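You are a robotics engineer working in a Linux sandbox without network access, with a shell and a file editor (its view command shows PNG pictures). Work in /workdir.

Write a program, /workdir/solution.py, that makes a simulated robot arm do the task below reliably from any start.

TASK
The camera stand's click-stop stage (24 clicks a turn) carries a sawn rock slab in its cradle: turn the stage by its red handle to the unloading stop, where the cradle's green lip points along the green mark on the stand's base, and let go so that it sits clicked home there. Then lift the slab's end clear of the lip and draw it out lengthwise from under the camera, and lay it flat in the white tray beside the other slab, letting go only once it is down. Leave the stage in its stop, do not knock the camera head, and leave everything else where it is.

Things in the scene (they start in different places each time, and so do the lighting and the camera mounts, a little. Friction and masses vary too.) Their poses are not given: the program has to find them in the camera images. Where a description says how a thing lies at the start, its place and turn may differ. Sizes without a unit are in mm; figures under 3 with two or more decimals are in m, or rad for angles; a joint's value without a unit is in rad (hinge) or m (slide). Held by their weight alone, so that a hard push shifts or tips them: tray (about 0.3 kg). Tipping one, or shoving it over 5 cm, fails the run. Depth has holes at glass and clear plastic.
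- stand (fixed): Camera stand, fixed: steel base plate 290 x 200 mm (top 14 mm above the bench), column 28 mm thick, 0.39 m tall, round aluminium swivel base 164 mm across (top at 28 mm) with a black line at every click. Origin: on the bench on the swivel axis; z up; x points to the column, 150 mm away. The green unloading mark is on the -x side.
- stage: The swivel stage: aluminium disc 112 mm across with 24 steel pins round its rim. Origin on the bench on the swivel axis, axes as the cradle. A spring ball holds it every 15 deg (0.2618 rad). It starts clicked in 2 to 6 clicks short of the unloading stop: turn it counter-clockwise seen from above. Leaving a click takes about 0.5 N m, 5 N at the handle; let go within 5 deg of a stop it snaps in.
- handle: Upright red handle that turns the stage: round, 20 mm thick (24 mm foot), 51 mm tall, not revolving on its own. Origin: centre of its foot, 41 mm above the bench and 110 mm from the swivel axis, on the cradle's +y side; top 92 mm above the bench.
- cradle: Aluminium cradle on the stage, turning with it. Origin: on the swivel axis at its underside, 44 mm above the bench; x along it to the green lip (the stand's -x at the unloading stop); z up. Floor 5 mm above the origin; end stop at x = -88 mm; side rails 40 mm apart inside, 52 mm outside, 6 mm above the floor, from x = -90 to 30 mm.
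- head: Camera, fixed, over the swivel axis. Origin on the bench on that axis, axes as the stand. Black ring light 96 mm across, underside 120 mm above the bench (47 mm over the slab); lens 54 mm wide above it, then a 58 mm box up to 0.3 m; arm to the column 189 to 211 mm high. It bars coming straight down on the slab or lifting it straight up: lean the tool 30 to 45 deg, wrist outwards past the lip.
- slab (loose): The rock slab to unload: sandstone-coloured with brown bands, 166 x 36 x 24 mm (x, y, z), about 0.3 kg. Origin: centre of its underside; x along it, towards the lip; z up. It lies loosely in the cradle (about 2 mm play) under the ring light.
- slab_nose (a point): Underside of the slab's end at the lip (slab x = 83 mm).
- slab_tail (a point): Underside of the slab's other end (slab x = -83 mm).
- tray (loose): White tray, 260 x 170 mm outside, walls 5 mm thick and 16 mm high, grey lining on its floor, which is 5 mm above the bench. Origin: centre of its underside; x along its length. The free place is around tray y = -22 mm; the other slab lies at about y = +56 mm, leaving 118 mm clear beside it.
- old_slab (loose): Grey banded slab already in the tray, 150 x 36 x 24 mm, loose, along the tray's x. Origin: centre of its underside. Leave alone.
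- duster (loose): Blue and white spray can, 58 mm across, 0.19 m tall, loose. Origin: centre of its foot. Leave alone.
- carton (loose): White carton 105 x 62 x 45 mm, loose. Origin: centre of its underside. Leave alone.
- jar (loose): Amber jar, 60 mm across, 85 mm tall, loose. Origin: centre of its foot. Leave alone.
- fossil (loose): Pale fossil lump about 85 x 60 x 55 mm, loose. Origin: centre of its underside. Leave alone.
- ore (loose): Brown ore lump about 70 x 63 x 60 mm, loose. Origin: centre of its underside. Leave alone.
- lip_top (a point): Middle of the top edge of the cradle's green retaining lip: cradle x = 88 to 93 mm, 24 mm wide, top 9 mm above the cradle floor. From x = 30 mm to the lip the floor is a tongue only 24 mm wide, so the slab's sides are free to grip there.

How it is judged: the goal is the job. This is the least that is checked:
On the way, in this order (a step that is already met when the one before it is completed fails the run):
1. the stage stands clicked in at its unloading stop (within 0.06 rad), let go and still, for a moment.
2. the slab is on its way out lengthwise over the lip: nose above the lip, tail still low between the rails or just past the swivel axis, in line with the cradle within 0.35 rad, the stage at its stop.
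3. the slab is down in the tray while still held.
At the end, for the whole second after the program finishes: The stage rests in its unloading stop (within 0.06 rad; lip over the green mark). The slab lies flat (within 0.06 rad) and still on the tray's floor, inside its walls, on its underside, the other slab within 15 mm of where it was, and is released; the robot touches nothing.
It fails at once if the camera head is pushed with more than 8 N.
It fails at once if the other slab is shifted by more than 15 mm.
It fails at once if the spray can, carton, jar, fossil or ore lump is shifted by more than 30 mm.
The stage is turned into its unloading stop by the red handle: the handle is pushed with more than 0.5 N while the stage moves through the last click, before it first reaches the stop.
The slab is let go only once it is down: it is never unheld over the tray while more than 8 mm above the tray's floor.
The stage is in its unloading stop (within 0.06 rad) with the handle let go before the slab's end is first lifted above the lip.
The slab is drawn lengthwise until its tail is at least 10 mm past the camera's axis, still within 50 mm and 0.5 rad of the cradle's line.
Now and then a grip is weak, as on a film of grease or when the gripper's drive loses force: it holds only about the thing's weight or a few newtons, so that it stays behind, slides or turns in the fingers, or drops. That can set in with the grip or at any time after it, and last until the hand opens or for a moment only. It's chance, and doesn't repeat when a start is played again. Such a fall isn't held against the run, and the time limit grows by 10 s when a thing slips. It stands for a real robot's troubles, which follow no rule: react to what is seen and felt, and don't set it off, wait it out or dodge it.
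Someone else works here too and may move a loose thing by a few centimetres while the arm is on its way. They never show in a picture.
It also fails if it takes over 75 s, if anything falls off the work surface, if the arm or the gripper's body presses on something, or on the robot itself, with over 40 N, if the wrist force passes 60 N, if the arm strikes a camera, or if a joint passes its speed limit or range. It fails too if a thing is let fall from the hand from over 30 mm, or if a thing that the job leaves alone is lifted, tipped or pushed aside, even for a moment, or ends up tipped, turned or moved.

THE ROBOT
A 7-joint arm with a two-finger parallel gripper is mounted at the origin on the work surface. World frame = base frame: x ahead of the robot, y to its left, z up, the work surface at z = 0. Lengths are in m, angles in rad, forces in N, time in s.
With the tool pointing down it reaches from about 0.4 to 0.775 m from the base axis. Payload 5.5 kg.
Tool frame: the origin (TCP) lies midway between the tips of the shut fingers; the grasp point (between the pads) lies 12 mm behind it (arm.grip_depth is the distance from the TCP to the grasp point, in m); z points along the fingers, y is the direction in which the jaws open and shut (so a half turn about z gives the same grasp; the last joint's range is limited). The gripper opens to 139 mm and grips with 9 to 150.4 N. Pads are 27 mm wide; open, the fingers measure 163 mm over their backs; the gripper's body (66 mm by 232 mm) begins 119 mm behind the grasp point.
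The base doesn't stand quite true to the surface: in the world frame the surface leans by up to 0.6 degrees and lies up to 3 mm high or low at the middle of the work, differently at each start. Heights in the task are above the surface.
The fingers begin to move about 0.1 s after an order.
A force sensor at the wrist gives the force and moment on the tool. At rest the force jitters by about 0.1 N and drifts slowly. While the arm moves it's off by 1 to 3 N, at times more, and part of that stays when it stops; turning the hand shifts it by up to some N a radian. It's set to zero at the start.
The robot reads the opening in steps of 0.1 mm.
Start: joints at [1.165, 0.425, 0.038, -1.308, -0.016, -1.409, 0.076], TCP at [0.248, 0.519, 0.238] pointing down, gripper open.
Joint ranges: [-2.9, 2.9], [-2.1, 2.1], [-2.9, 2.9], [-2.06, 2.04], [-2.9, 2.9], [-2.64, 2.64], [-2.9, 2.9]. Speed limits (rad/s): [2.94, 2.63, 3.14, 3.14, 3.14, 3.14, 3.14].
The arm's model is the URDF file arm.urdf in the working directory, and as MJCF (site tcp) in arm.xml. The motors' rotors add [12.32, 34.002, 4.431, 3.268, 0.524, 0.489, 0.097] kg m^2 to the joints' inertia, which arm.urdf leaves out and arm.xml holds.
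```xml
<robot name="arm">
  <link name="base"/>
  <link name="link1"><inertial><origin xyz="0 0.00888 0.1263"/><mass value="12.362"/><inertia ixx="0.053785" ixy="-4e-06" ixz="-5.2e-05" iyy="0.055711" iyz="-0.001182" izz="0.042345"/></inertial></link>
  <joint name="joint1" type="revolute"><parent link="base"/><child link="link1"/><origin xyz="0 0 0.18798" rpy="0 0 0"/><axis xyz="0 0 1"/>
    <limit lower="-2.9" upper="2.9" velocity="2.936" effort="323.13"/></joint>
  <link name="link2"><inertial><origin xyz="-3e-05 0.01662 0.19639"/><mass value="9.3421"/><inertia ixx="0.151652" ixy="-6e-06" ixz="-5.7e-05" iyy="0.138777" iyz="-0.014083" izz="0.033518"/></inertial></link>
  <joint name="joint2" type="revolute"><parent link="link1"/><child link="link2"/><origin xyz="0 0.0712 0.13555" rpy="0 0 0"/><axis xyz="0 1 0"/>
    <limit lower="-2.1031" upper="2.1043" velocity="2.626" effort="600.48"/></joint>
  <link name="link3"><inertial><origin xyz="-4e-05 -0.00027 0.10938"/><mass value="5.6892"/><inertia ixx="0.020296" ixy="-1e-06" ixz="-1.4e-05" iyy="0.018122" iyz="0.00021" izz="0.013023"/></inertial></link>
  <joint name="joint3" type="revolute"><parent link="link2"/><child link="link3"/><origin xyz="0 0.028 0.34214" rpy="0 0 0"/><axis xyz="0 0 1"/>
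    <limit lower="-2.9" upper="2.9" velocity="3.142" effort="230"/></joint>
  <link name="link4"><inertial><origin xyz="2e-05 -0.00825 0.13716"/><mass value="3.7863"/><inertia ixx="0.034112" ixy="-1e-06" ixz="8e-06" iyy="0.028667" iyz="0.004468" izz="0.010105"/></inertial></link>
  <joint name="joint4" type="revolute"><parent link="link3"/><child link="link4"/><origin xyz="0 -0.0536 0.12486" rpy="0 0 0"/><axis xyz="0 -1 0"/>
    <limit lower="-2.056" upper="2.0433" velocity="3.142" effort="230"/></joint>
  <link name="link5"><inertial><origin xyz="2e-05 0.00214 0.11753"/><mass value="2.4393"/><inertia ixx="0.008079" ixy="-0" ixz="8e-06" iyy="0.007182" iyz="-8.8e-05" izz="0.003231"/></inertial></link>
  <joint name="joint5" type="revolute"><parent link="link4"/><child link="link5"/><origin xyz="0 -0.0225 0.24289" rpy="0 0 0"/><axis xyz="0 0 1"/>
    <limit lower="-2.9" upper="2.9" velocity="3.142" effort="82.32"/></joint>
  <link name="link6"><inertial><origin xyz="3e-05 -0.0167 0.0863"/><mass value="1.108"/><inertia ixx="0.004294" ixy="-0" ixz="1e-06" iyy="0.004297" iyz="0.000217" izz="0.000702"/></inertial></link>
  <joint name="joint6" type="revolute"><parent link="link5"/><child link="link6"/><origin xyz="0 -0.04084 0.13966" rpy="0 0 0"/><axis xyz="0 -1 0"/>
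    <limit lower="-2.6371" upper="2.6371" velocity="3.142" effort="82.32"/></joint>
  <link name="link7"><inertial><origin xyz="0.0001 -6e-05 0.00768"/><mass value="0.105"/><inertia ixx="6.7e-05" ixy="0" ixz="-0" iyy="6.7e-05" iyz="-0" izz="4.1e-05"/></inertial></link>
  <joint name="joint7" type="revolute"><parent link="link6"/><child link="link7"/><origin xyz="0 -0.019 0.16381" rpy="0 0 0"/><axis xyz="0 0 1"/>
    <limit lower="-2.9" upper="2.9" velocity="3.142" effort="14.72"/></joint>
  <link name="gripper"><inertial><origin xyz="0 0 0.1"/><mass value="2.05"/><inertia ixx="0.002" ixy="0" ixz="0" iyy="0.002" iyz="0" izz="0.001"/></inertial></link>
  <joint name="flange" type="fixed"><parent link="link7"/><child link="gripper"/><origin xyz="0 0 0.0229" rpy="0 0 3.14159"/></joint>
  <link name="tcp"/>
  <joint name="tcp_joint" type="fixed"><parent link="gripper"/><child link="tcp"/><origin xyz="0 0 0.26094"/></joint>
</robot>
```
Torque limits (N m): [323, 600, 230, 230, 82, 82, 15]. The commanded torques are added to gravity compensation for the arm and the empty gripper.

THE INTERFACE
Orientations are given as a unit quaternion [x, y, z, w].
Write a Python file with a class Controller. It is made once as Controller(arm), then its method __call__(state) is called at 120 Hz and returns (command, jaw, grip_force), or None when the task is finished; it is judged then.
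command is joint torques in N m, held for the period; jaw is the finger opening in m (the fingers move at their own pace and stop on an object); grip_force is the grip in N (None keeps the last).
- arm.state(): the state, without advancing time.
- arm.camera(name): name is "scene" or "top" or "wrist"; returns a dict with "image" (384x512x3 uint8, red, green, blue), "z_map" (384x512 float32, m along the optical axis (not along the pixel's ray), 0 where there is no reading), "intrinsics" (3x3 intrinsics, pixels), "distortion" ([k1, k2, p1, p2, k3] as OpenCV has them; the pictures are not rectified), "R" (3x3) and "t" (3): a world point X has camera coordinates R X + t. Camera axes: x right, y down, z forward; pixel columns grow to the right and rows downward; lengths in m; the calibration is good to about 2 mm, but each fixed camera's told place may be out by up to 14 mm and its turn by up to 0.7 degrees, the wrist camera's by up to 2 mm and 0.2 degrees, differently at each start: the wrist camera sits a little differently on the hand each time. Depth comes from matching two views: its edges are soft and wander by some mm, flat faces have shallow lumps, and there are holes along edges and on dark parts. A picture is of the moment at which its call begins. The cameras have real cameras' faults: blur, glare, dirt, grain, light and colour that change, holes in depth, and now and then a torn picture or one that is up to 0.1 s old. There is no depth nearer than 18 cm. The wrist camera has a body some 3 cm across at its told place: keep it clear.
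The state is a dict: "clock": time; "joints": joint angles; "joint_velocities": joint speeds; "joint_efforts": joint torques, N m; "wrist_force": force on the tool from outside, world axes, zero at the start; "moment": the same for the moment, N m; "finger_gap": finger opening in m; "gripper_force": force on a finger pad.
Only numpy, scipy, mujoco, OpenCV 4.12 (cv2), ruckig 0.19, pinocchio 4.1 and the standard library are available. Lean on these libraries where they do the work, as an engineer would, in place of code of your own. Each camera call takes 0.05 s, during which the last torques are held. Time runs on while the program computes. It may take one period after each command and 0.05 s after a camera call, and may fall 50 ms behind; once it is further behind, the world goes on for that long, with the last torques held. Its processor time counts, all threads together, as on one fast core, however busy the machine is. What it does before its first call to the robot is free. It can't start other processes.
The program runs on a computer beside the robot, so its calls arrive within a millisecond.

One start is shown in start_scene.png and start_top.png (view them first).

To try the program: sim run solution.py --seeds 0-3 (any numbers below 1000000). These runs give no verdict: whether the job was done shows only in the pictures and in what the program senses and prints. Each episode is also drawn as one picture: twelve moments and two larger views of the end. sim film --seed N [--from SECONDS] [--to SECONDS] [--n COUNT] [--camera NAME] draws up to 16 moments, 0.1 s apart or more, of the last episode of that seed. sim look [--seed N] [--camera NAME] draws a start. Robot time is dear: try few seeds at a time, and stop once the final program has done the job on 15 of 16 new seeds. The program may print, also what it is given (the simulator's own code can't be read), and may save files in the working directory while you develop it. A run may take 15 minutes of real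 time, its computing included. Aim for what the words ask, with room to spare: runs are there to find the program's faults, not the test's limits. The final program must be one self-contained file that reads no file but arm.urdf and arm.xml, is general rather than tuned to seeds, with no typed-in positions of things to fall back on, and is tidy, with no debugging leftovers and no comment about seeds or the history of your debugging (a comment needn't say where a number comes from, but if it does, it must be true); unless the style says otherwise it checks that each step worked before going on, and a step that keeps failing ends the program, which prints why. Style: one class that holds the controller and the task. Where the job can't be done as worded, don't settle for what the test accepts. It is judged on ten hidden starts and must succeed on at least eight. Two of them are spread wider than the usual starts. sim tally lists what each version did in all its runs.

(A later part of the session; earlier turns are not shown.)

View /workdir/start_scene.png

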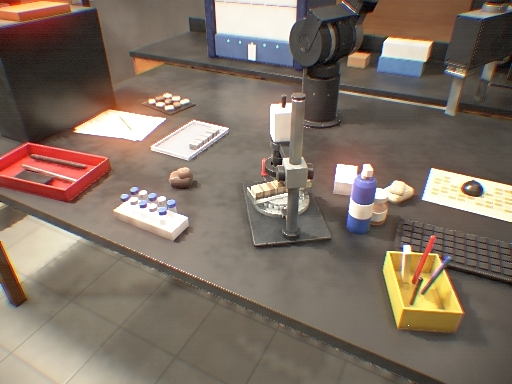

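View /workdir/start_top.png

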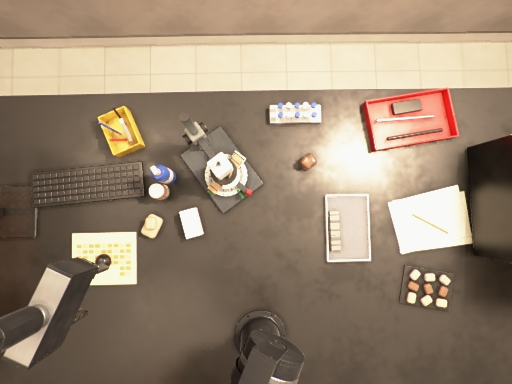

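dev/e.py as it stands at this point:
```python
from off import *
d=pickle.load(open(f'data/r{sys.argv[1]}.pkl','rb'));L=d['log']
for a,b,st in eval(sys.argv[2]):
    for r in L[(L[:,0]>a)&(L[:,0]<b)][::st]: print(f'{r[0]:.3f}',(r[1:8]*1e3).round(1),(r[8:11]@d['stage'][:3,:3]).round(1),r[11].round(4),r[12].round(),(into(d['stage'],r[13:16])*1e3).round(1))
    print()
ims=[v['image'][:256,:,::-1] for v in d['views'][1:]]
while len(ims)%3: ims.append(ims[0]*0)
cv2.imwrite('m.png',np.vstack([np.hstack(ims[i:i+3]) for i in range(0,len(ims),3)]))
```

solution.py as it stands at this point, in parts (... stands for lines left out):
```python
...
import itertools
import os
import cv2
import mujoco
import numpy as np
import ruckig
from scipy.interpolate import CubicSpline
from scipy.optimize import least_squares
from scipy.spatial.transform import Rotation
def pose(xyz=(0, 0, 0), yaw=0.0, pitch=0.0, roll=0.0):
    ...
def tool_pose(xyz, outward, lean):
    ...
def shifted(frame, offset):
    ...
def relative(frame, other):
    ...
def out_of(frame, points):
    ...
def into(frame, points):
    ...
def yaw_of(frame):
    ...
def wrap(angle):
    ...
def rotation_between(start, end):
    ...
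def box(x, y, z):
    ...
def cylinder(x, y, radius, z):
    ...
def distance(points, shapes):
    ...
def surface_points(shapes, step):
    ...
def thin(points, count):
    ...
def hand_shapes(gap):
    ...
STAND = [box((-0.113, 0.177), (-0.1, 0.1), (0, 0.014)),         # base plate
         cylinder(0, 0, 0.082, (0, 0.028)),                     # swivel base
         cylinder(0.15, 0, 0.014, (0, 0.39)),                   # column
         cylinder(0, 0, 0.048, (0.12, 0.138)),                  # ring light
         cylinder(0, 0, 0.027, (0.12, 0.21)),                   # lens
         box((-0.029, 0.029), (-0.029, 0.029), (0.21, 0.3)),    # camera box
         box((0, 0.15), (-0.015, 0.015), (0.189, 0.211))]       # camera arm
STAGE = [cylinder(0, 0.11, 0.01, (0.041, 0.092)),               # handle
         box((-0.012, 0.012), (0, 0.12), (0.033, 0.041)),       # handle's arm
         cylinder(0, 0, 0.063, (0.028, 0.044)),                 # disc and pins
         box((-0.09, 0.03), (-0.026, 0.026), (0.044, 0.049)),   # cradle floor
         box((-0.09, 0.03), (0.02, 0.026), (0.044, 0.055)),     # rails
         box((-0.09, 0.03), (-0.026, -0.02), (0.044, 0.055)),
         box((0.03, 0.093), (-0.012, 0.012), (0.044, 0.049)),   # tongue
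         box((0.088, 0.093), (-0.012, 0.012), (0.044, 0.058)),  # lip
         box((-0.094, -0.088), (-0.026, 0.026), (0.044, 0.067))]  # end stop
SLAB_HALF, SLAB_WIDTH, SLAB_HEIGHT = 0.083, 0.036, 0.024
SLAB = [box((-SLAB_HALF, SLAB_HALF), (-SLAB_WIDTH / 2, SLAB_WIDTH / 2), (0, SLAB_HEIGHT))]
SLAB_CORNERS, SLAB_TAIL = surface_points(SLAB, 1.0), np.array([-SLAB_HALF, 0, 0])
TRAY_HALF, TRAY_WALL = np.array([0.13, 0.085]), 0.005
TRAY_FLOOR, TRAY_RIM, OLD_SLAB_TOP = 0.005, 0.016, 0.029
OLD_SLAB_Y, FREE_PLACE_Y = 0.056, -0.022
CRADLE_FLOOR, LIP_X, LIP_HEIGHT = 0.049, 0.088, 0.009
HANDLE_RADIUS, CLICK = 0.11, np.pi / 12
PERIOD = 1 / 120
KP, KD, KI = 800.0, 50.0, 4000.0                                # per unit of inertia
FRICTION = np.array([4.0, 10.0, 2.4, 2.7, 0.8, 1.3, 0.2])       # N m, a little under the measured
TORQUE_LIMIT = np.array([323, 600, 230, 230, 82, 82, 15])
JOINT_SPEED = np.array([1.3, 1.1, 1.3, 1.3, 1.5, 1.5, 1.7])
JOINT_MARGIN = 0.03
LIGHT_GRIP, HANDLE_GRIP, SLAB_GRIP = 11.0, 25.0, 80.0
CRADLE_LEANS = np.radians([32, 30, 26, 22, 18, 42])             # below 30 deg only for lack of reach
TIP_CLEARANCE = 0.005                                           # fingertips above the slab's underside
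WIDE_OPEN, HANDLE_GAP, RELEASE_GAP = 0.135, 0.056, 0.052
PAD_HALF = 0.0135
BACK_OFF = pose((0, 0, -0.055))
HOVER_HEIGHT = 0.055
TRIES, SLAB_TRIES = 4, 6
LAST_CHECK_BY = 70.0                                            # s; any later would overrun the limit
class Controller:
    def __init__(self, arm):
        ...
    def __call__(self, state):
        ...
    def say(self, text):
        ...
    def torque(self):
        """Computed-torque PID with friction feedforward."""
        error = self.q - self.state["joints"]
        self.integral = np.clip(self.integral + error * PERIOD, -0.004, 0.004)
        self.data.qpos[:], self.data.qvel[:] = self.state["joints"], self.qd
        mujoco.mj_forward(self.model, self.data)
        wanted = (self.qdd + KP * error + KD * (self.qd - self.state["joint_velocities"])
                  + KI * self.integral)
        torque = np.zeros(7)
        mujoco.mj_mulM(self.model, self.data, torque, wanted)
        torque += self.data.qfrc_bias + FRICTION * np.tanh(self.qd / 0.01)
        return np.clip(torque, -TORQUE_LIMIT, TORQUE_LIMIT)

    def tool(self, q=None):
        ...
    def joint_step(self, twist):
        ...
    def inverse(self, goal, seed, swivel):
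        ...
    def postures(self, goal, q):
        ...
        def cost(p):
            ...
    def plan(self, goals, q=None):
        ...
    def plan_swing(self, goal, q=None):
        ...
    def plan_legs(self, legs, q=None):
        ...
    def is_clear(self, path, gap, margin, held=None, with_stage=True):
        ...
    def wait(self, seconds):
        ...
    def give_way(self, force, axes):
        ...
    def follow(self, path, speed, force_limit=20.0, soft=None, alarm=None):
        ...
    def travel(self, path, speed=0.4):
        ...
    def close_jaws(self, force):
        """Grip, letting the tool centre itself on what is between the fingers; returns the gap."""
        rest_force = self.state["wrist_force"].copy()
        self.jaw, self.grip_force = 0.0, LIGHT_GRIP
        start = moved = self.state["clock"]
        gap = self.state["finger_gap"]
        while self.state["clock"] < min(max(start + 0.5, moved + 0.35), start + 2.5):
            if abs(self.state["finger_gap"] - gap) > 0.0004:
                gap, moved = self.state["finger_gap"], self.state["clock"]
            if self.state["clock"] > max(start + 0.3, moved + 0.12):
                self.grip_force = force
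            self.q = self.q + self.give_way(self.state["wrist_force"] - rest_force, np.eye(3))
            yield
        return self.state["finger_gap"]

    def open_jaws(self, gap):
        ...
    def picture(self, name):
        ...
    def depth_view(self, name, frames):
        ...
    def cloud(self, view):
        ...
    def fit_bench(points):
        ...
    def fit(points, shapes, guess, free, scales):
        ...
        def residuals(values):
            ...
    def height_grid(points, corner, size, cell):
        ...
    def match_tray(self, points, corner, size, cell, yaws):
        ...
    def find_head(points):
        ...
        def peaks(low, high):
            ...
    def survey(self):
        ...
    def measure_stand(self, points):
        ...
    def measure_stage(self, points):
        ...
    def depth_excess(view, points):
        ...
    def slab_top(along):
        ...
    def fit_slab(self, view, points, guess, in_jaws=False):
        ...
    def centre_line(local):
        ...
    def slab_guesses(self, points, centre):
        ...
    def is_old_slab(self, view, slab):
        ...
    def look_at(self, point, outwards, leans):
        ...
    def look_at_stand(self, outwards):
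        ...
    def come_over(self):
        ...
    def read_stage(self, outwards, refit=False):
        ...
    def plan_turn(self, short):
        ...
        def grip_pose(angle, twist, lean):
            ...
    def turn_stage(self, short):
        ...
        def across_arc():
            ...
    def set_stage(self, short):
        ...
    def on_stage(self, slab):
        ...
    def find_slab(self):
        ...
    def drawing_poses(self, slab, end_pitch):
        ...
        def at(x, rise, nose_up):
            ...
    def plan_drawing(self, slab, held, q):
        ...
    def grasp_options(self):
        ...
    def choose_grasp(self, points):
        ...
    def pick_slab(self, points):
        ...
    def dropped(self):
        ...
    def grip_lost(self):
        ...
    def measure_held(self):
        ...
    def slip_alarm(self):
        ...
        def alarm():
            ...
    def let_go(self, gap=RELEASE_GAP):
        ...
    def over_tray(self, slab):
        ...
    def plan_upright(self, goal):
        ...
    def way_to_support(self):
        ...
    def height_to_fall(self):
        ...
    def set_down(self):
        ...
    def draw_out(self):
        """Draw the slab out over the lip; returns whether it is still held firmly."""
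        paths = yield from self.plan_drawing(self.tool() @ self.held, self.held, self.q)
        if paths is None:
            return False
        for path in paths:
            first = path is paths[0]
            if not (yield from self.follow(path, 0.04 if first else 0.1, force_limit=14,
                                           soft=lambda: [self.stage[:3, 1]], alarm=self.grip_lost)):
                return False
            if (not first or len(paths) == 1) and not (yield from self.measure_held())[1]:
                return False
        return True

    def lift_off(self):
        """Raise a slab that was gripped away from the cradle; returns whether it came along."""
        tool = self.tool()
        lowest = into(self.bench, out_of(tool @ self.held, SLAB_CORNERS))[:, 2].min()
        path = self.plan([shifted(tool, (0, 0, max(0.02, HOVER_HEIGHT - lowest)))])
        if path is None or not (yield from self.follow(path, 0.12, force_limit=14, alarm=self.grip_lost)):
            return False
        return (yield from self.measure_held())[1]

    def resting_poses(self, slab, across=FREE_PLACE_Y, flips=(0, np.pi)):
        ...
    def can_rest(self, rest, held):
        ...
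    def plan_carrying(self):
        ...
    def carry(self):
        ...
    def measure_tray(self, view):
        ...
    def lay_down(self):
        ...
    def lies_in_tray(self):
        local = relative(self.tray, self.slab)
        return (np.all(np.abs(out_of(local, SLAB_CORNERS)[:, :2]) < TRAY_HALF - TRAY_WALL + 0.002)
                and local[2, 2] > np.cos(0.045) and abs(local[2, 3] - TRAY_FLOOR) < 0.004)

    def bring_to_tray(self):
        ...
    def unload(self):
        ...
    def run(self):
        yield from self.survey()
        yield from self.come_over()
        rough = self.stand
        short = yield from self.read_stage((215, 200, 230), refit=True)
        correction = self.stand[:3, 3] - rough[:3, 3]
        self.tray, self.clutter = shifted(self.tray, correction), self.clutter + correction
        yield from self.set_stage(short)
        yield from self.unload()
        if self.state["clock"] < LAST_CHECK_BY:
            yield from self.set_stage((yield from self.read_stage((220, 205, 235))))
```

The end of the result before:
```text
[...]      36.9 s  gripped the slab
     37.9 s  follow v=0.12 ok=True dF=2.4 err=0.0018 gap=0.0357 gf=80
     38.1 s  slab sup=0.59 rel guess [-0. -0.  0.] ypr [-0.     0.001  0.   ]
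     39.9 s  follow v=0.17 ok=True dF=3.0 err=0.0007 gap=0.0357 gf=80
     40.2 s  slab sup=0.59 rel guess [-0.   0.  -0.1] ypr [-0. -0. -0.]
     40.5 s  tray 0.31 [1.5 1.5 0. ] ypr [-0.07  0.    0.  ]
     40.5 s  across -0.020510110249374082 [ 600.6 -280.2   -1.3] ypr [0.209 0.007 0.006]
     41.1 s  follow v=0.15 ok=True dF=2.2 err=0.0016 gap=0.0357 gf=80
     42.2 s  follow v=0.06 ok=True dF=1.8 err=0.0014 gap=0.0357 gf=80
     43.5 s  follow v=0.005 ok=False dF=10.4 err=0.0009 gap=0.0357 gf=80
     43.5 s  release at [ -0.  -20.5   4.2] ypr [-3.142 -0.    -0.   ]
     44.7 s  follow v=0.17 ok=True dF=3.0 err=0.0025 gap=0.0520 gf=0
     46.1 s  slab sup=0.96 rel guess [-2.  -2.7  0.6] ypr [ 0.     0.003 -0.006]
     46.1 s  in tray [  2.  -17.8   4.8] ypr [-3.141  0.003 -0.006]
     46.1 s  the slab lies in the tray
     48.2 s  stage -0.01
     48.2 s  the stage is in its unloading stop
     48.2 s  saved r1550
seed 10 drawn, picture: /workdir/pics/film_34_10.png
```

```bash
cd /workdir; python dev/e.py 3226 "[(15.9,16.8,8),(37.7,39.3,5)]" | cut -c1-9,40-; python dev/e.py 1550 "[(14.3,15.4,8)]"| cut -c1-9,40-
```

```text
15.908 [ 0.1] [ 0.4  0.1 -0.3] 0.06 0.0 [52.3  3.  60.9]
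15.975 [ 0.1] [0.3 0.1 0.1] 0.06 0.0 [52.1  2.9 60.5]
16.042 [ 0.2] [0.4 0.1 0.1] 0.06 0.0 [52.1  2.9 60.5]
16.108 [ 0.2] [0.3 0.2 0.2] 0.06 0.0 [52.1  2.9 60.5]
16.175 [ 0.2] [0.4 0.3 0. ] 0.0567 0.0 [52.   3.  60.6]
16.242 [ 0.2] [ 0.3  0.3 -0.1] 0.0419 0.0 [52.   3.  60.6]
16.308 [ 0.2] [0.4 0.3 0.2] 0.0359 11.0 [52.   3.  60.6]
16.375 [ 0.2] [0.8 0.4 0.4] 0.0359 11.0 [52.   3.  60.6]
16.442 [ 0.2] [0.8 0.1 0. ] 0.0356 80.0 [51.9  3.  60.6]
16.508 [ 0.2] [ 0.5  0.5 -0.2] 0.0358 25.0 [51.9  3.1 60.6]
16.575 [ 0.2] [ 0.6  0.7 -0.6] 0.0359 21.0 [51.9  3.  60.6]
16.642 [ 0.2] [ 0.5  0.6 -0.4] 0.0359 21.0 [51.9  3.  60.6]
16.708 [ 0.2] [0.7 0.5 1.6] 0.0359 21.0 [51.9  3.  60.6]
16.775 [ 0.2] [0.4 0.1 0. ] 0.0438 0.0 [51.9  3.  60.6]

37.708 [-0.4] [0.1 0.5 0.2] 0.06 0.0 [379.3 134.7   8.1]
37.750 [-0.4] [0.1 0.5 0.2] 0.06 0.0 [379.3 134.7   8.1]
37.792 [-0.4] [ 0.   0.4 -0. ] 0.06 0.0 [379.3 134.7   8.1]
37.833 [-0.4] [-0.1  0.4 -0. ] 0.0589 0.0 [379.3 134.7   8.1]
37.875 [-0.4] [-0.   0.4 -0. ] 0.0519 0.0 [379.3 134.7   8.1]
37.917 [-0.4] [ 0.   0.4 -0.1] 0.0419 0.0 [379.3 134.7   8.1]
37.958 [-0.4] [-0.4 -1.2  0.9] 0.0359 11.0 [379.3 134.8   8.1]
38.000 [-0.4] [-0.1  0.4 -1.4] 0.0359 11.0 [379.3 134.8   8.1]
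38.042 [-0.3] [-0.1  0.3 -2.5] 0.0359 11.0 [379.3 134.8   8.1]
38.083 [-0.2] [-0.1  0.9 -3. ] 0.0357 80.0 [379.3 134.8   8.1]
38.125 [-0.1] [ 0.1  0.4 -2.6] 0.0357 80.0 [379.3 134.8   8.1]
38.167 [-0. ] [-0.1  0.3 -2.6] 0.0357 80.0 [379.3 134.8   8.1]
38.208 [-0.1] [-0.2  0.5 -2.7] 0.0357 80.0 [379.4 134.8   8.1]
38.250 [-0.2] [-0.5  0.5 -0.5] 0.0357 80.0 [379.4 134.8   8.1]
38.292 [-0.2] [-1.6  0.1  4. ] 0.0357 80.0 [379.4 134.8   8.1]
38.333 [-0.2] [-2.4 -0.4  7.6] 0.0357 80.0 [379.4 134.8   8.1]
38.375 [-0.2] [-3.1 -0.8 10.9] 0.0357 80.0 [379.4 134.8   8.1]
38.417 [-0.2] [-3.8 -1.2 14.5] 0.0357 80.0 [379.4 134.8   8. ]
38.558 [-0.2] [-4.3 -1.5 16.8] 0.0357 80.0 [379.4 134.8   8. ]
38.600 [-0.1] [-4.5 -1.5 18.1] 0.0357 80.0 [379.4 134.8   8. ]
38.642 [-0. ] [-1.2  2.   8.4] 0.0357 80.0 [379.4 134.8   8.1]
38.683 [ 0.4] [ 0.   0.1 -3. ] 0.0357 80.0 [379.3 134.5   8.2]
38.725 [-0. ] [ 0.2 -0.3 -0.2] 0.0357 80.0 [379.3 134.3   8.1]
38.767 [-0. ] [-0.  1. -1.] 0.0357 80.0 [379.4 134.3   8.1]
38.808 [ 0. ] [-0.3  0.4 -0.2] 0.0357 80.0 [379.4 134.3   8.1]
38.850 [ 0. ] [-0.3  0.5 -0.2] 0.0357 80.0 [379.4 134.3   8.1]
38.992 [ 0. ] [-0.2  0.5 -0. ] 0.0357 80.0 [379.4 134.3   8.1]
39.033 [-0. ] [-0.7  0.2  0.3] 0.0357 80.0 [379.4 134.3   8.1]
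39.075 [ 0.2] [-1.5  0.7  1.9] 0.0357 80.0 [379.5 134.3   8.1]
39.117 [ 0.6] [-2.7  0.5  8. ] 0.0357 80.0 [379.8 134.3   8.1]
39.158 [ 1.1] [-1.5  0.7  8.2] 0.0357 80.0 [380.3 134.3   8.1]
39.200 [-.4 0.9 7.3] 0.0357 80.0 [380.3 134.3   8.1]
39.242 [-.6 0.7 7.5] 0.0357 80.0 [380.3 134.3   8.1]
39.283 [-0.5 -1.1  5.3] 0.036 4.0 [380.3 134.3   8. ]

14.308 [ 0. ] [-0.3 -0.2  0.1] 0.06 0.0 [51.7  2.3 60.7]
14.375 [ 0.2] [-0.1 -0.2  0. ] 0.06 0.0 [51.7  2.2 60.7]
14.442 [ 0.2] [ 0.  -0.1  0. ] 0.06 0.0 [51.7  2.2 60.7]
14.508 [ 0.2] [-0.1 -0.2 -0.2] 0.0589 0.0 [51.8  2.1 60.6]
14.575 [ 0.2] [-0.  -0.  -0.1] 0.0461 0.0 [51.8  2.1 60.6]
14.642 [ 0.2] [-0.5 -0.6  0.9] 0.0361 11.0 [51.8  2.1 60.6]
14.708 [ 0.2] [ 0.2 -0.2  1.1] 0.0361 11.0 [51.8  2.1 60.6]
14.775 [ 0.2] [-0.3 -0.5  1.3] 0.0356 80.0 [51.8  2.1 60.6]
14.842 [ 0.1] [ 0.2 -0.6  1.2] 0.0358 25.0 [51.8  2.1 60.6]
14.908 [ 0.1] [-0.   0.3  0.4] 0.0359 8.0 [51.8  2.1 60.6]
14.975 [ 0.1] [0.  0.3 0.5] 0.0359 8.0 [51.8  2.1 60.5]
15.042 [ 0.1] [0.1 0.3 0.5] 0.0359 8.0 [51.8  2.1 60.5]
15.108 [ 0.1] [-0.1  0.4  0.7] 0.0359 8.0 [51.8  2.1 60.5]
15.175 [ 0.1] [0.1 0.6 0.6] 0.0359 8.0 [51.8  2.1 60.5]
15.242 [ 0.1] [-0.  -0.   0.1] 0.0407 0.0 [51.8  2.  60.5]
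15.308 [-0.1] [ 0.1 -0.2 -0.1] 0.0492 0.0 [51.8  2.  60.5]
15.375 [-0.1] [ 0.  -0.1 -0.1] 0.0513 0.0 [51.8  2.  60.5]
```

```bash
cd /workdir; python - <<'E'
s=open('solution.py').read()
def rep(a,b):
    global s
    assert s.count(a)==1,a
    s=s.replace(a,b)
rep('''        self.integral = np.clip(self.integral + error * PERIOD, -0.004, 0.004)
''','''        if self.jaw > 0 or self.qd.any():   # standing still with a thing gripped, it would only press
            self.integral = np.clip(self.integral + error * PERIOD, -0.004, 0.004)
''')
rep('''        rest_force = self.state["wrist_force"].copy()
        self.jaw''','''        rest_force, across = self.state["wrist_force"].copy(), [self.tool()[:3, 1]]
        self.jaw''')
rep("- rest_force, np.eye(3))","- rest_force, across)")
rep("0.04 if first else 0.1, force_limit=14,","0.04 if first else 0.1, force_limit=25 if first else 14,")
rep("self.follow(path, 0.12, force_limit=14, alarm=self.grip_lost)","self.follow(path, 0.12, force_limit=25, alarm=self.grip_lost)")
rep('''        self.tray, self.clutter = shifted(self.tray, correction), self.clutter + correction
''','''        self.tray = self.bench @ pose((*(self.tray[:3, 3] + correction)[:2], 0), yaw_of(self.tray))
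        self.clutter = self.clutter + correction
''')
rep("abs(local[2, 3] - TRAY_FLOOR) < 0.004","abs(local[2, 3] - TRAY_FLOOR) < 0.005")
open('solution.py','w').write(s)
E
awk 'length>110{print FILENAME": "FNR": "length}' solution.py; cat solution.py | sed -n 95,330p
```

```bash
cd /workdir; sim run dev/w.py --seeds 100-103 > o.log; grep -v -e "follow.*ok=True" -e "slab sup" o.log; grep "slab sup" o.log | awk '{print $4}' | tr '\n' ' '; grep -o "dF=[0-9.]*" o.log | sort -t= -k2 -n | tail -3
```

```text
solution.py: 1082: 115
solution.py: 1114: 111
solution.py: 1123: 117
solution.py: 1142: 114

def thin(points, count):
    return points[np.linspace(0, len(points) - 1, min(count, len(points))).astype(int)]


def hand_shapes(gap):
    """Fingers, gripper body, wrist camera and wrist, in the tool frame."""
    inner, outer = gap / 2, gap / 2 + 0.012
    return [box((-PAD_HALF, PAD_HALF), (inner, outer), (-0.13, 0)),
            box((-PAD_HALF, PAD_HALF), (-outer, -inner), (-0.13, 0)),
            box((-0.033, 0.033), (-0.116, 0.116), (-0.26, -0.13)),
            box((0.03, 0.093), (-0.015, 0.025), (-0.27, -0.225)),
            cylinder(0, 0, 0.055, (-0.48, -0.26))]


# Shapes, each in its own frame. The stage's frame lies on the bench, with the cradle's axes.
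STAND = [box((-0.113, 0.177), (-0.1, 0.1), (0, 0.014)),         # base plate
         cylinder(0, 0, 0.082, (0, 0.028)),                     # swivel base
         cylinder(0.15, 0, 0.014, (0, 0.39)),                   # column
         cylinder(0, 0, 0.048, (0.12, 0.138)),                  # ring light
         cylinder(0, 0, 0.027, (0.12, 0.21)),                   # lens
         box((-0.029, 0.029), (-0.029, 0.029), (0.21, 0.3)),    # camera box
         box((0, 0.15), (-0.015, 0.015), (0.189, 0.211))]       # camera arm
STAGE = [cylinder(0, 0.11, 0.01, (0.041, 0.092)),               # handle
         box((-0.012, 0.012), (0, 0.12), (0.033, 0.041)),       # handle's arm
         cylinder(0, 0, 0.063, (0.028, 0.044)),                 # disc and pins
         box((-0.09, 0.03), (-0.026, 0.026), (0.044, 0.049)),   # cradle floor
         box((-0.09, 0.03), (0.02, 0.026), (0.044, 0.055)),     # rails
         box((-0.09, 0.03), (-0.026, -0.02), (0.044, 0.055)),
         box((0.03, 0.093), (-0.012, 0.012), (0.044, 0.049)),   # tongue
         box((0.088, 0.093), (-0.012, 0.012), (0.044, 0.058)),  # lip
         box((-0.094, -0.088), (-0.026, 0.026), (0.044, 0.067))]  # end stop
SLAB_HALF, SLAB_WIDTH, SLAB_HEIGHT = 0.083, 0.036, 0.024
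SLAB = [box((-SLAB_HALF, SLAB_HALF), (-SLAB_WIDTH / 2, SLAB_WIDTH / 2), (0, SLAB_HEIGHT))]
SLAB_CORNERS, SLAB_TAIL = surface_points(SLAB, 1.0), np.array([-SLAB_HALF, 0, 0])
TRAY_HALF, TRAY_WALL = np.array([0.13, 0.085]), 0.005
TRAY_FLOOR, TRAY_RIM, OLD_SLAB_TOP = 0.005, 0.016, 0.029
OLD_SLAB_Y, FREE_PLACE_Y = 0.056, -0.022
CRADLE_FLOOR, LIP_X, LIP_HEIGHT = 0.049, 0.088, 0.009
HANDLE_RADIUS, CLICK = 0.11, np.pi / 12

PERIOD = 1 / 120
KP, KD, KI = 800.0, 50.0, 4000.0                                # per unit of inertia
FRICTION = np.array([4.0, 10.0, 2.4, 2.7, 0.8, 1.3, 0.2])       # N m, a little under the measured
TORQUE_LIMIT = np.array([323, 600, 230, 230, 82, 82, 15])
JOINT_SPEED = np.array([1.3, 1.1, 1.3, 1.3, 1.5, 1.5, 1.7])
JOINT_MARGIN = 0.03
LIGHT_GRIP, HANDLE_GRIP, SLAB_GRIP = 11.0, 25.0, 80.0
CRADLE_LEANS = np.radians([32, 30, 26, 22, 18, 42])             # below 30 deg only for lack of reach
TIP_CLEARANCE = 0.005                                           # fingertips above the slab's underside
WIDE_OPEN, HANDLE_GAP, RELEASE_GAP = 0.135, 0.056, 0.052
PAD_HALF = 0.0135
BACK_OFF = pose((0, 0, -0.055))
HOVER_HEIGHT = 0.055
TRIES, SLAB_TRIES = 4, 6
LAST_CHECK_BY = 70.0                                            # s; any later would overrun the limit


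class Controller:
    def __init__(self, arm):
        self.arm = arm
        self.model = mujoco.MjModel.from_xml_path(
            os.path.join(os.path.dirname(os.path.abspath(__file__)), "arm.xml"))
        self.model.opt.gravity[:] = 0
        self.data = mujoco.MjData(self.model)
        self.rays = {}
        self.state = None
        self.q = None
        self.qd, self.qdd, self.integral = np.zeros((3, 7))
        self.jaw, self.grip_force = WIDE_OPEN, HANDLE_GRIP
        self.bench = self.stand = self.stage = self.tray = self.slab = None
        self.held = None                    # the slab's pose in the tool frame while it is gripped
        self.way = None                     # the joint path on which the slab was last carried
        self.clutter = np.zeros((0, 3))
        self.stand_points = surface_points(STAND, 0.014)
        self.stage_points = surface_points(STAGE, 0.012)
        self.task = self.run()

    def __call__(self, state):
        self.state = state
        if self.q is None:
            self.q = state["joints"].copy()
        try:
            next(self.task)
        except StopIteration:
            return None
        except RuntimeError as reason:
            self.say(f"giving up: {reason}")
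            return None
        return self.torque(), self.jaw, self.grip_force

    def say(self, text):
        print(f"{self.state['clock']:5.1f} s  {text}")

    # ---------------------------------------------------------------- control

    def torque(self):
        """Computed-torque PID with friction feedforward."""
        error = self.q - self.state["joints"]
        if self.jaw > 0 or self.qd.any():   # standing still with a thing gripped, it would only press
            self.integral = np.clip(self.integral + error * PERIOD, -0.004, 0.004)
        self.data.qpos[:], self.data.qvel[:] = self.state["joints"], self.qd
        mujoco.mj_forward(self.model, self.data)
        wanted = (self.qdd + KP * error + KD * (self.qd - self.state["joint_velocities"])
                  + KI * self.integral)
        torque = np.zeros(7)
        mujoco.mj_mulM(self.model, self.data, torque, wanted)
        torque += self.data.qfrc_bias + FRICTION * np.tanh(self.qd / 0.01)
        return np.clip(torque, -TORQUE_LIMIT, TORQUE_LIMIT)

    def tool(self, q=None):
        """Tool pose at the joint angles `q`, by default the commanded ones."""
        self.data.qpos[:] = self.q if q is None else q
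        mujoco.mj_kinematics(self.model, self.data)
        frame = np.eye(4)
        frame[:3, :3] = self.data.site_xmat[0].reshape(3, 3)
        frame[:3, 3] = self.data.site_xpos[0]
        return frame

    def joint_step(self, twist):
        """Joint change for a small tool motion from the pose last computed, joint 3 kept still."""
        jacobian = np.zeros((6, 7))
        mujoco.mj_comPos(self.model, self.data)
        mujoco.mj_jacSite(self.model, self.data, jacobian[:3], jacobian[3:], 0)
        jacobian[:, 2] = 0
        return jacobian.T @ np.linalg.solve(jacobian @ jacobian.T + 1e-6 * np.eye(6), twist)

    def inverse(self, goal, seed, swivel):
        """Joint angles for a tool pose with joint 3 at `swivel`, or None."""
        q = seed.copy()
        q[2] = swivel
        for _ in range(20):
            now = self.tool(q)
            error = np.r_[goal[:3, 3] - now[:3, 3], rotation_between(now, goal)]
            if np.abs(error).max() < 2e-5:
                q[6] = wrap(q[6])
                low, high = self.model.jnt_range.T
                in_range = np.all((q > low + JOINT_MARGIN) & (q < high - JOINT_MARGIN))
                return q if in_range and q[3] < -0.25 and q[5] < -0.15 else None
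            step = self.joint_step(error)
            q += step * min(1, 0.6 / np.abs(step).max())
        return None

    def postures(self, goal, q):
        """Joint solutions for a tool pose, the most comfortable and nearest to `q` first."""
        length = max(0.005, np.linalg.norm(goal[:3, 3] - self.tool(q)[:3, 3]))

        def cost(p):
            change = abs(p[2] - q[2])
            return (0.5 * p[2] ** 2 + change ** 2 + 0.02 * change / length
                    + 60 * max(0, -1.93 - p[3]) ** 2 + 4 * max(0, 0.5 + p[5]) ** 2
                    + 4 * max(0, abs(p[6]) - 2.5) ** 2)

        wrist = goal[:3, 3] - 0.45 * goal[:3, 2]
        bearing = np.arctan2(wrist[1], wrist[0])
        found = []
        for swivel in (q[2], *np.arange(-1.6, 0.7, 0.2)):
            seed = np.array([bearing - 0.7 * swivel, 0.5, 0, -1.6, -0.4 * swivel, -1.0, 0])
            seed[6] = wrap(rotation_between(self.tool(seed), goal) @ goal[:3, 2])
            solution = self.inverse(goal, seed, swivel)
            if solution is not None:
                found.append(solution)
        return sorted(found, key=cost)

    def plan(self, goals, q=None):
        """Joint path that takes the tool along straight lines through `goals`, or None."""
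        q = self.q if q is None else q
        frames = [self.tool(q)]
        for goal in goals:
            start = frames[-1]
            move, turn = goal[:3, 3] - start[:3, 3], rotation_between(start, goal)
            steps = 1 + int(max(np.linalg.norm(move) / 0.015, np.linalg.norm(turn) / 0.06, 6 / len(goals)))
            for share in np.arange(1, steps + 1) / steps:
                frame = start.copy()
                frame[:3, :3] = cv2.Rodrigues(share * turn)[0] @ start[:3, :3]
                frame[:3, 3] += share * move
                frames.append(frame)
        for end in self.postures(goals[-1], q)[:6]:
            path = [q]
            for frame, swivel in zip(frames[1:], np.linspace(q[2], end[2], len(frames))[1:]):
                solution = self.inverse(frame, path[-1], swivel)
                if solution is None or np.abs(solution - path[-1]).max() > 0.5:
                    break
                path.append(solution)
            else:
                return np.array(path)
        return None

    def plan_swing(self, goal, q=None):
        """Path that is straight in joint space, or None."""
        q = self.q if q is None else q
        options = self.postures(goal, q)
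        if not options:
            return None
        return np.linspace(q, options[0], 3 + int(np.abs(options[0] - q).max() / 0.07))

    def plan_legs(self, legs, q=None):
        """Paths for several moves in a row, each a list of goals, or None."""
        paths = []
        for goals in legs:
            path = self.plan(goals, paths[-1][-1] if paths else q)
            if path is None:
                return None
            paths.append(path)
        return paths

    def is_clear(self, path, gap, margin, held=None, with_stage=True):
        """Whether the hand, and the slab at `held` in it, keep `margin` from all known things."""
        obstacles = np.vstack([self.clutter, out_of(self.stand, self.stand_points)])
        if with_stage and self.stage is not None:
            obstacles = np.vstack([obstacles, out_of(self.stage, self.stage_points)])
        hand = hand_shapes(gap)
        for q in path:
            near = into(self.tool(q), obstacles)
            near = near[np.hypot(near[:, 0], near[:, 1]) < 0.18]
            if np.any(distance(near, hand) < margin):
                return False
            if held is not None and np.any(distance(into(held, near), SLAB) < margin):
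                return False
        return True

    def wait(self, seconds):
        end = self.state["clock"] + seconds
        while self.state["clock"] < end:
            yield

    def give_way(self, force, axes):
        """Joint step that lets the tool yield to `force` along the unit vectors `axes`."""
        along = np.asarray(axes) @ force
        excess = along - np.clip(along, -1.5, 1.5)
        velocity = np.clip(0.0012 * excess, -0.02, 0.02) @ np.asarray(axes)
        self.tool()
        return self.joint_step(np.r_[velocity * PERIOD, 0, 0, 0])

    def follow(self, path, speed, force_limit=20.0, soft=None, alarm=None):
        """Run a joint path at up to `speed` m/s; returns whether it got to the end.
```

```text
seed 100: ran (32.62 s, 0.53 s of it while the program computed)
  peaks (forces smoothed over 0.04 s; joint_speed as a share of its limit): {'wrist_N': 17.06, 'joint_speed': 0.54}
  printed:
      0.8 s  tray 0.34 [ 565. -299.    0.] ypr [-0.279  0.     0.   ]
      4.7 s  stand True [608.6 164.1  -1.9] ypr [0.754 0.004 0.005] from [600.9 140.8   0. ] ypr [0.753 0.    0.   ]
      4.8 s  stage 3.98
      4.8 s  turning the stage by 4.0 clicks
      7.2 s  closed 0.0187 moved [-0.   0.6  0. ]
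     12.2 s  stage -0.04
     12.2 s  the stage is in its unloading stop
     15.9 s  closed 0.0356 moved [-0.  0.  0.]
     16.1 s  gripped the slab
     23.2 s  tray 0.42 [-7.5 -1.5  0. ] ypr [0.07 0.   0.  ]
     23.2 s  across -0.021157069931597775 [ 565.1 -275.1   -0.9] ypr [-0.209  0.006 -0.001]
     26.3 s  follow v=0.005 ok=False dF=10.3 err=0.0009 gap=0.0356 gf=80
     26.3 s  release at [  0.2 -21.2   4.1] ypr [ 3.141  0.    -0.   ]
     29.3 s  in tray [  2.2 -21.2   4.5] ypr [3.124 0.002 0.011]
     29.3 s  the slab lies in the tray
     31.3 s  stage -0.02
     31.3 s  the stage is in its unloading stop
     31.3 s  saved r7537
seed 101: ran (38.58 s, 0.57 s of it while the program computed)
  peaks (forces smoothed over 0.04 s; joint_speed as a share of its limit): {'wrist_N': 16.38, 'joint_speed': 0.54}
  printed:
      0.8 s  tray 0.40 [ 403. -371.    0.] ypr [0. 0. 0.]
      4.8 s  stand True [519.8  41.4  -3.9] ypr [ 0.835 -0.004 -0.011] from [519.9  38.3   0. ] ypr [0.836 0.    0.   ]
      5.0 s  stage 5.0
      5.0 s  turning the stage by 5.0 clicks
      7.5 s  closed 0.0187 moved [-0.   0.6  0. ]
     12.4 s  stage -0.04
     12.4 s  the stage is in its unloading stop
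     16.2 s  closed 0.0357 moved [-0.  0. -0.]
     17.4 s  did not get a grip on the slab
     21.7 s  closed 0.0356 moved [-0.   0.5 -0. ]
     22.0 s  gripped the slab
     28.8 s  tray 0.41 [-1.5  4.5  0. ] ypr [0.035 0.    0.   ]
     28.8 s  across -0.020776890073962943 [ 401.3 -363.3   -2.7] ypr [ 0.035 -0.01  -0.005]
     31.8 s  follow v=0.005 ok=False dF=13.0 err=0.0009 gap=0.0356 gf=80
     31.8 s  release at [  0.1 -20.8   4.6] ypr [ 3.141  0.    -0.   ]
     35.1 s  in tray [  2.1 -20.5   4.3] ypr [ 3.13  -0.001 -0.004]
     35.1 s  the slab lies in the tray
     37.3 s  stage -0.04
     37.3 s  the stage is in its unloading stop
     37.3 s  saved r7019
seed 102: ran (32.9 s, 0.45 s of it while the program computed)
  peaks (forces smoothed over 0.04 s; joint_speed as a share of its limit): {'wrist_N': 16.67, 'joint_speed': 0.54}
  printed:
      0.8 s  tray 0.43 [ 505. -329.    0.] ypr [0.279 0.    0.   ]
      4.8 s  stand True [536.7  76.7  -2.7] ypr [ 0.729 -0.005  0.004] from [548.   80.5   0. ] ypr [0.747 0.    0.   ]
      4.9 s  stage 4.03
      4.9 s  turning the stage by 4.0 clicks
      7.3 s  closed 0.0186 moved [-0.   0.8  0. ]
     12.0 s  stage -0.05
     12.0 s  the stage is in its unloading stop
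     16.0 s  closed 0.0356 moved [-0.  0. -0.]
     16.3 s  gripped the slab
     23.2 s  tray 0.50 [ 1.5 -1.5  0. ] ypr [-0.035  0.     0.   ]
     23.2 s  across -0.02135734156515632 [ 495.5 -333.8   -4.8] ypr [ 0.244 -0.003  0.006]
     26.2 s  follow v=0.005 ok=False dF=12.2 err=0.0009 gap=0.0356 gf=80
     26.2 s  release at [  0.1 -21.4   4.4] ypr [3.141 0.    0.   ]
     29.5 s  in tray [  0.1 -23.5   3.8] ypr [ 3.119 -0.002 -0.   ]
     29.5 s  the slab lies in the tray
     31.6 s  stage -0.02
     31.6 s  the stage is in its unloading stop
     31.6 s  saved r1729
seed 103: ran (32.45 s, 0.55 s of it while the program computed)
  peaks (forces smoothed over 0.04 s; joint_speed as a share of its limit): {'wrist_N': 11.22, 'joint_speed': 0.54}
  printed:
      0.8 s  tray 0.38 [ 433. -437.    0.] ypr [-0.14  0.    0.  ]
      4.8 s  stand True [619.1  28.1  -3.6] ypr [ 0.932 -0.003 -0.003] from [617.2  50.3   0. ] ypr [0.932 0.    0.   ]
      4.9 s  stage 3.0
      4.9 s  turning the stage by 3.0 clicks
      7.3 s  closed 0.0187 moved [0.  0.2 0. ]
     11.6 s  stage -0.03
     11.6 s  the stage is in its unloading stop
     15.2 s  closed 0.0356 moved [-0.  0. -0.]
     15.5 s  gripped the slab
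     22.8 s  tray 0.37 [-4.5 -1.5  0. ] ypr [-0.035  0.     0.   ]
     22.8 s  across -0.020737794045877812 [ 430.2 -460.1   -4.3] ypr [-0.175 -0.004  0.001]
     25.8 s  follow v=0.005 ok=False dF=12.2 err=0.0009 gap=0.0356 gf=80
     25.8 s  release at [  0.1 -20.8   4.3] ypr [ 3.141  0.    -0.   ]
     28.9 s  in tray [  0.1 -20.5   4.2] ypr [-3.136 -0.001  0.   ]
     28.9 s  the slab lies in the tray
     31.1 s  stage -0.01
     31.1 s  the stage is in its unloading stop
     31.1 s  saved r6795
seed 100 drawn, picture: /workdir/pics/film_39_100.png
seed 101 drawn, picture: /workdir/pics/film_39_101.png
seed 102 drawn, picture: /workdir/pics/film_39_102.png
seed 103 drawn, picture: /workdir/pics/film_39_103.png
4 run
sup=0.40 sup=0.37 sup=0.34 sup=0.71 sup=0.96 sup=0.96 sup=0.96 sup=0.39 sup=0.38 sup=0.42 sup=0.38 sup=0.34 sup=0.71 sup=0.95 sup=0.95 sup=0.96 sup=0.41 sup=0.38 sup=0.30 sup=0.68 sup=0.92 sup=0.92 sup=0.96 sup=0.41 sup=0.38 sup=0.31 sup=0.71 sup=0.95 sup=0.94 sup=0.96 dF=13.0
dF=13.8
dF=20.2
```

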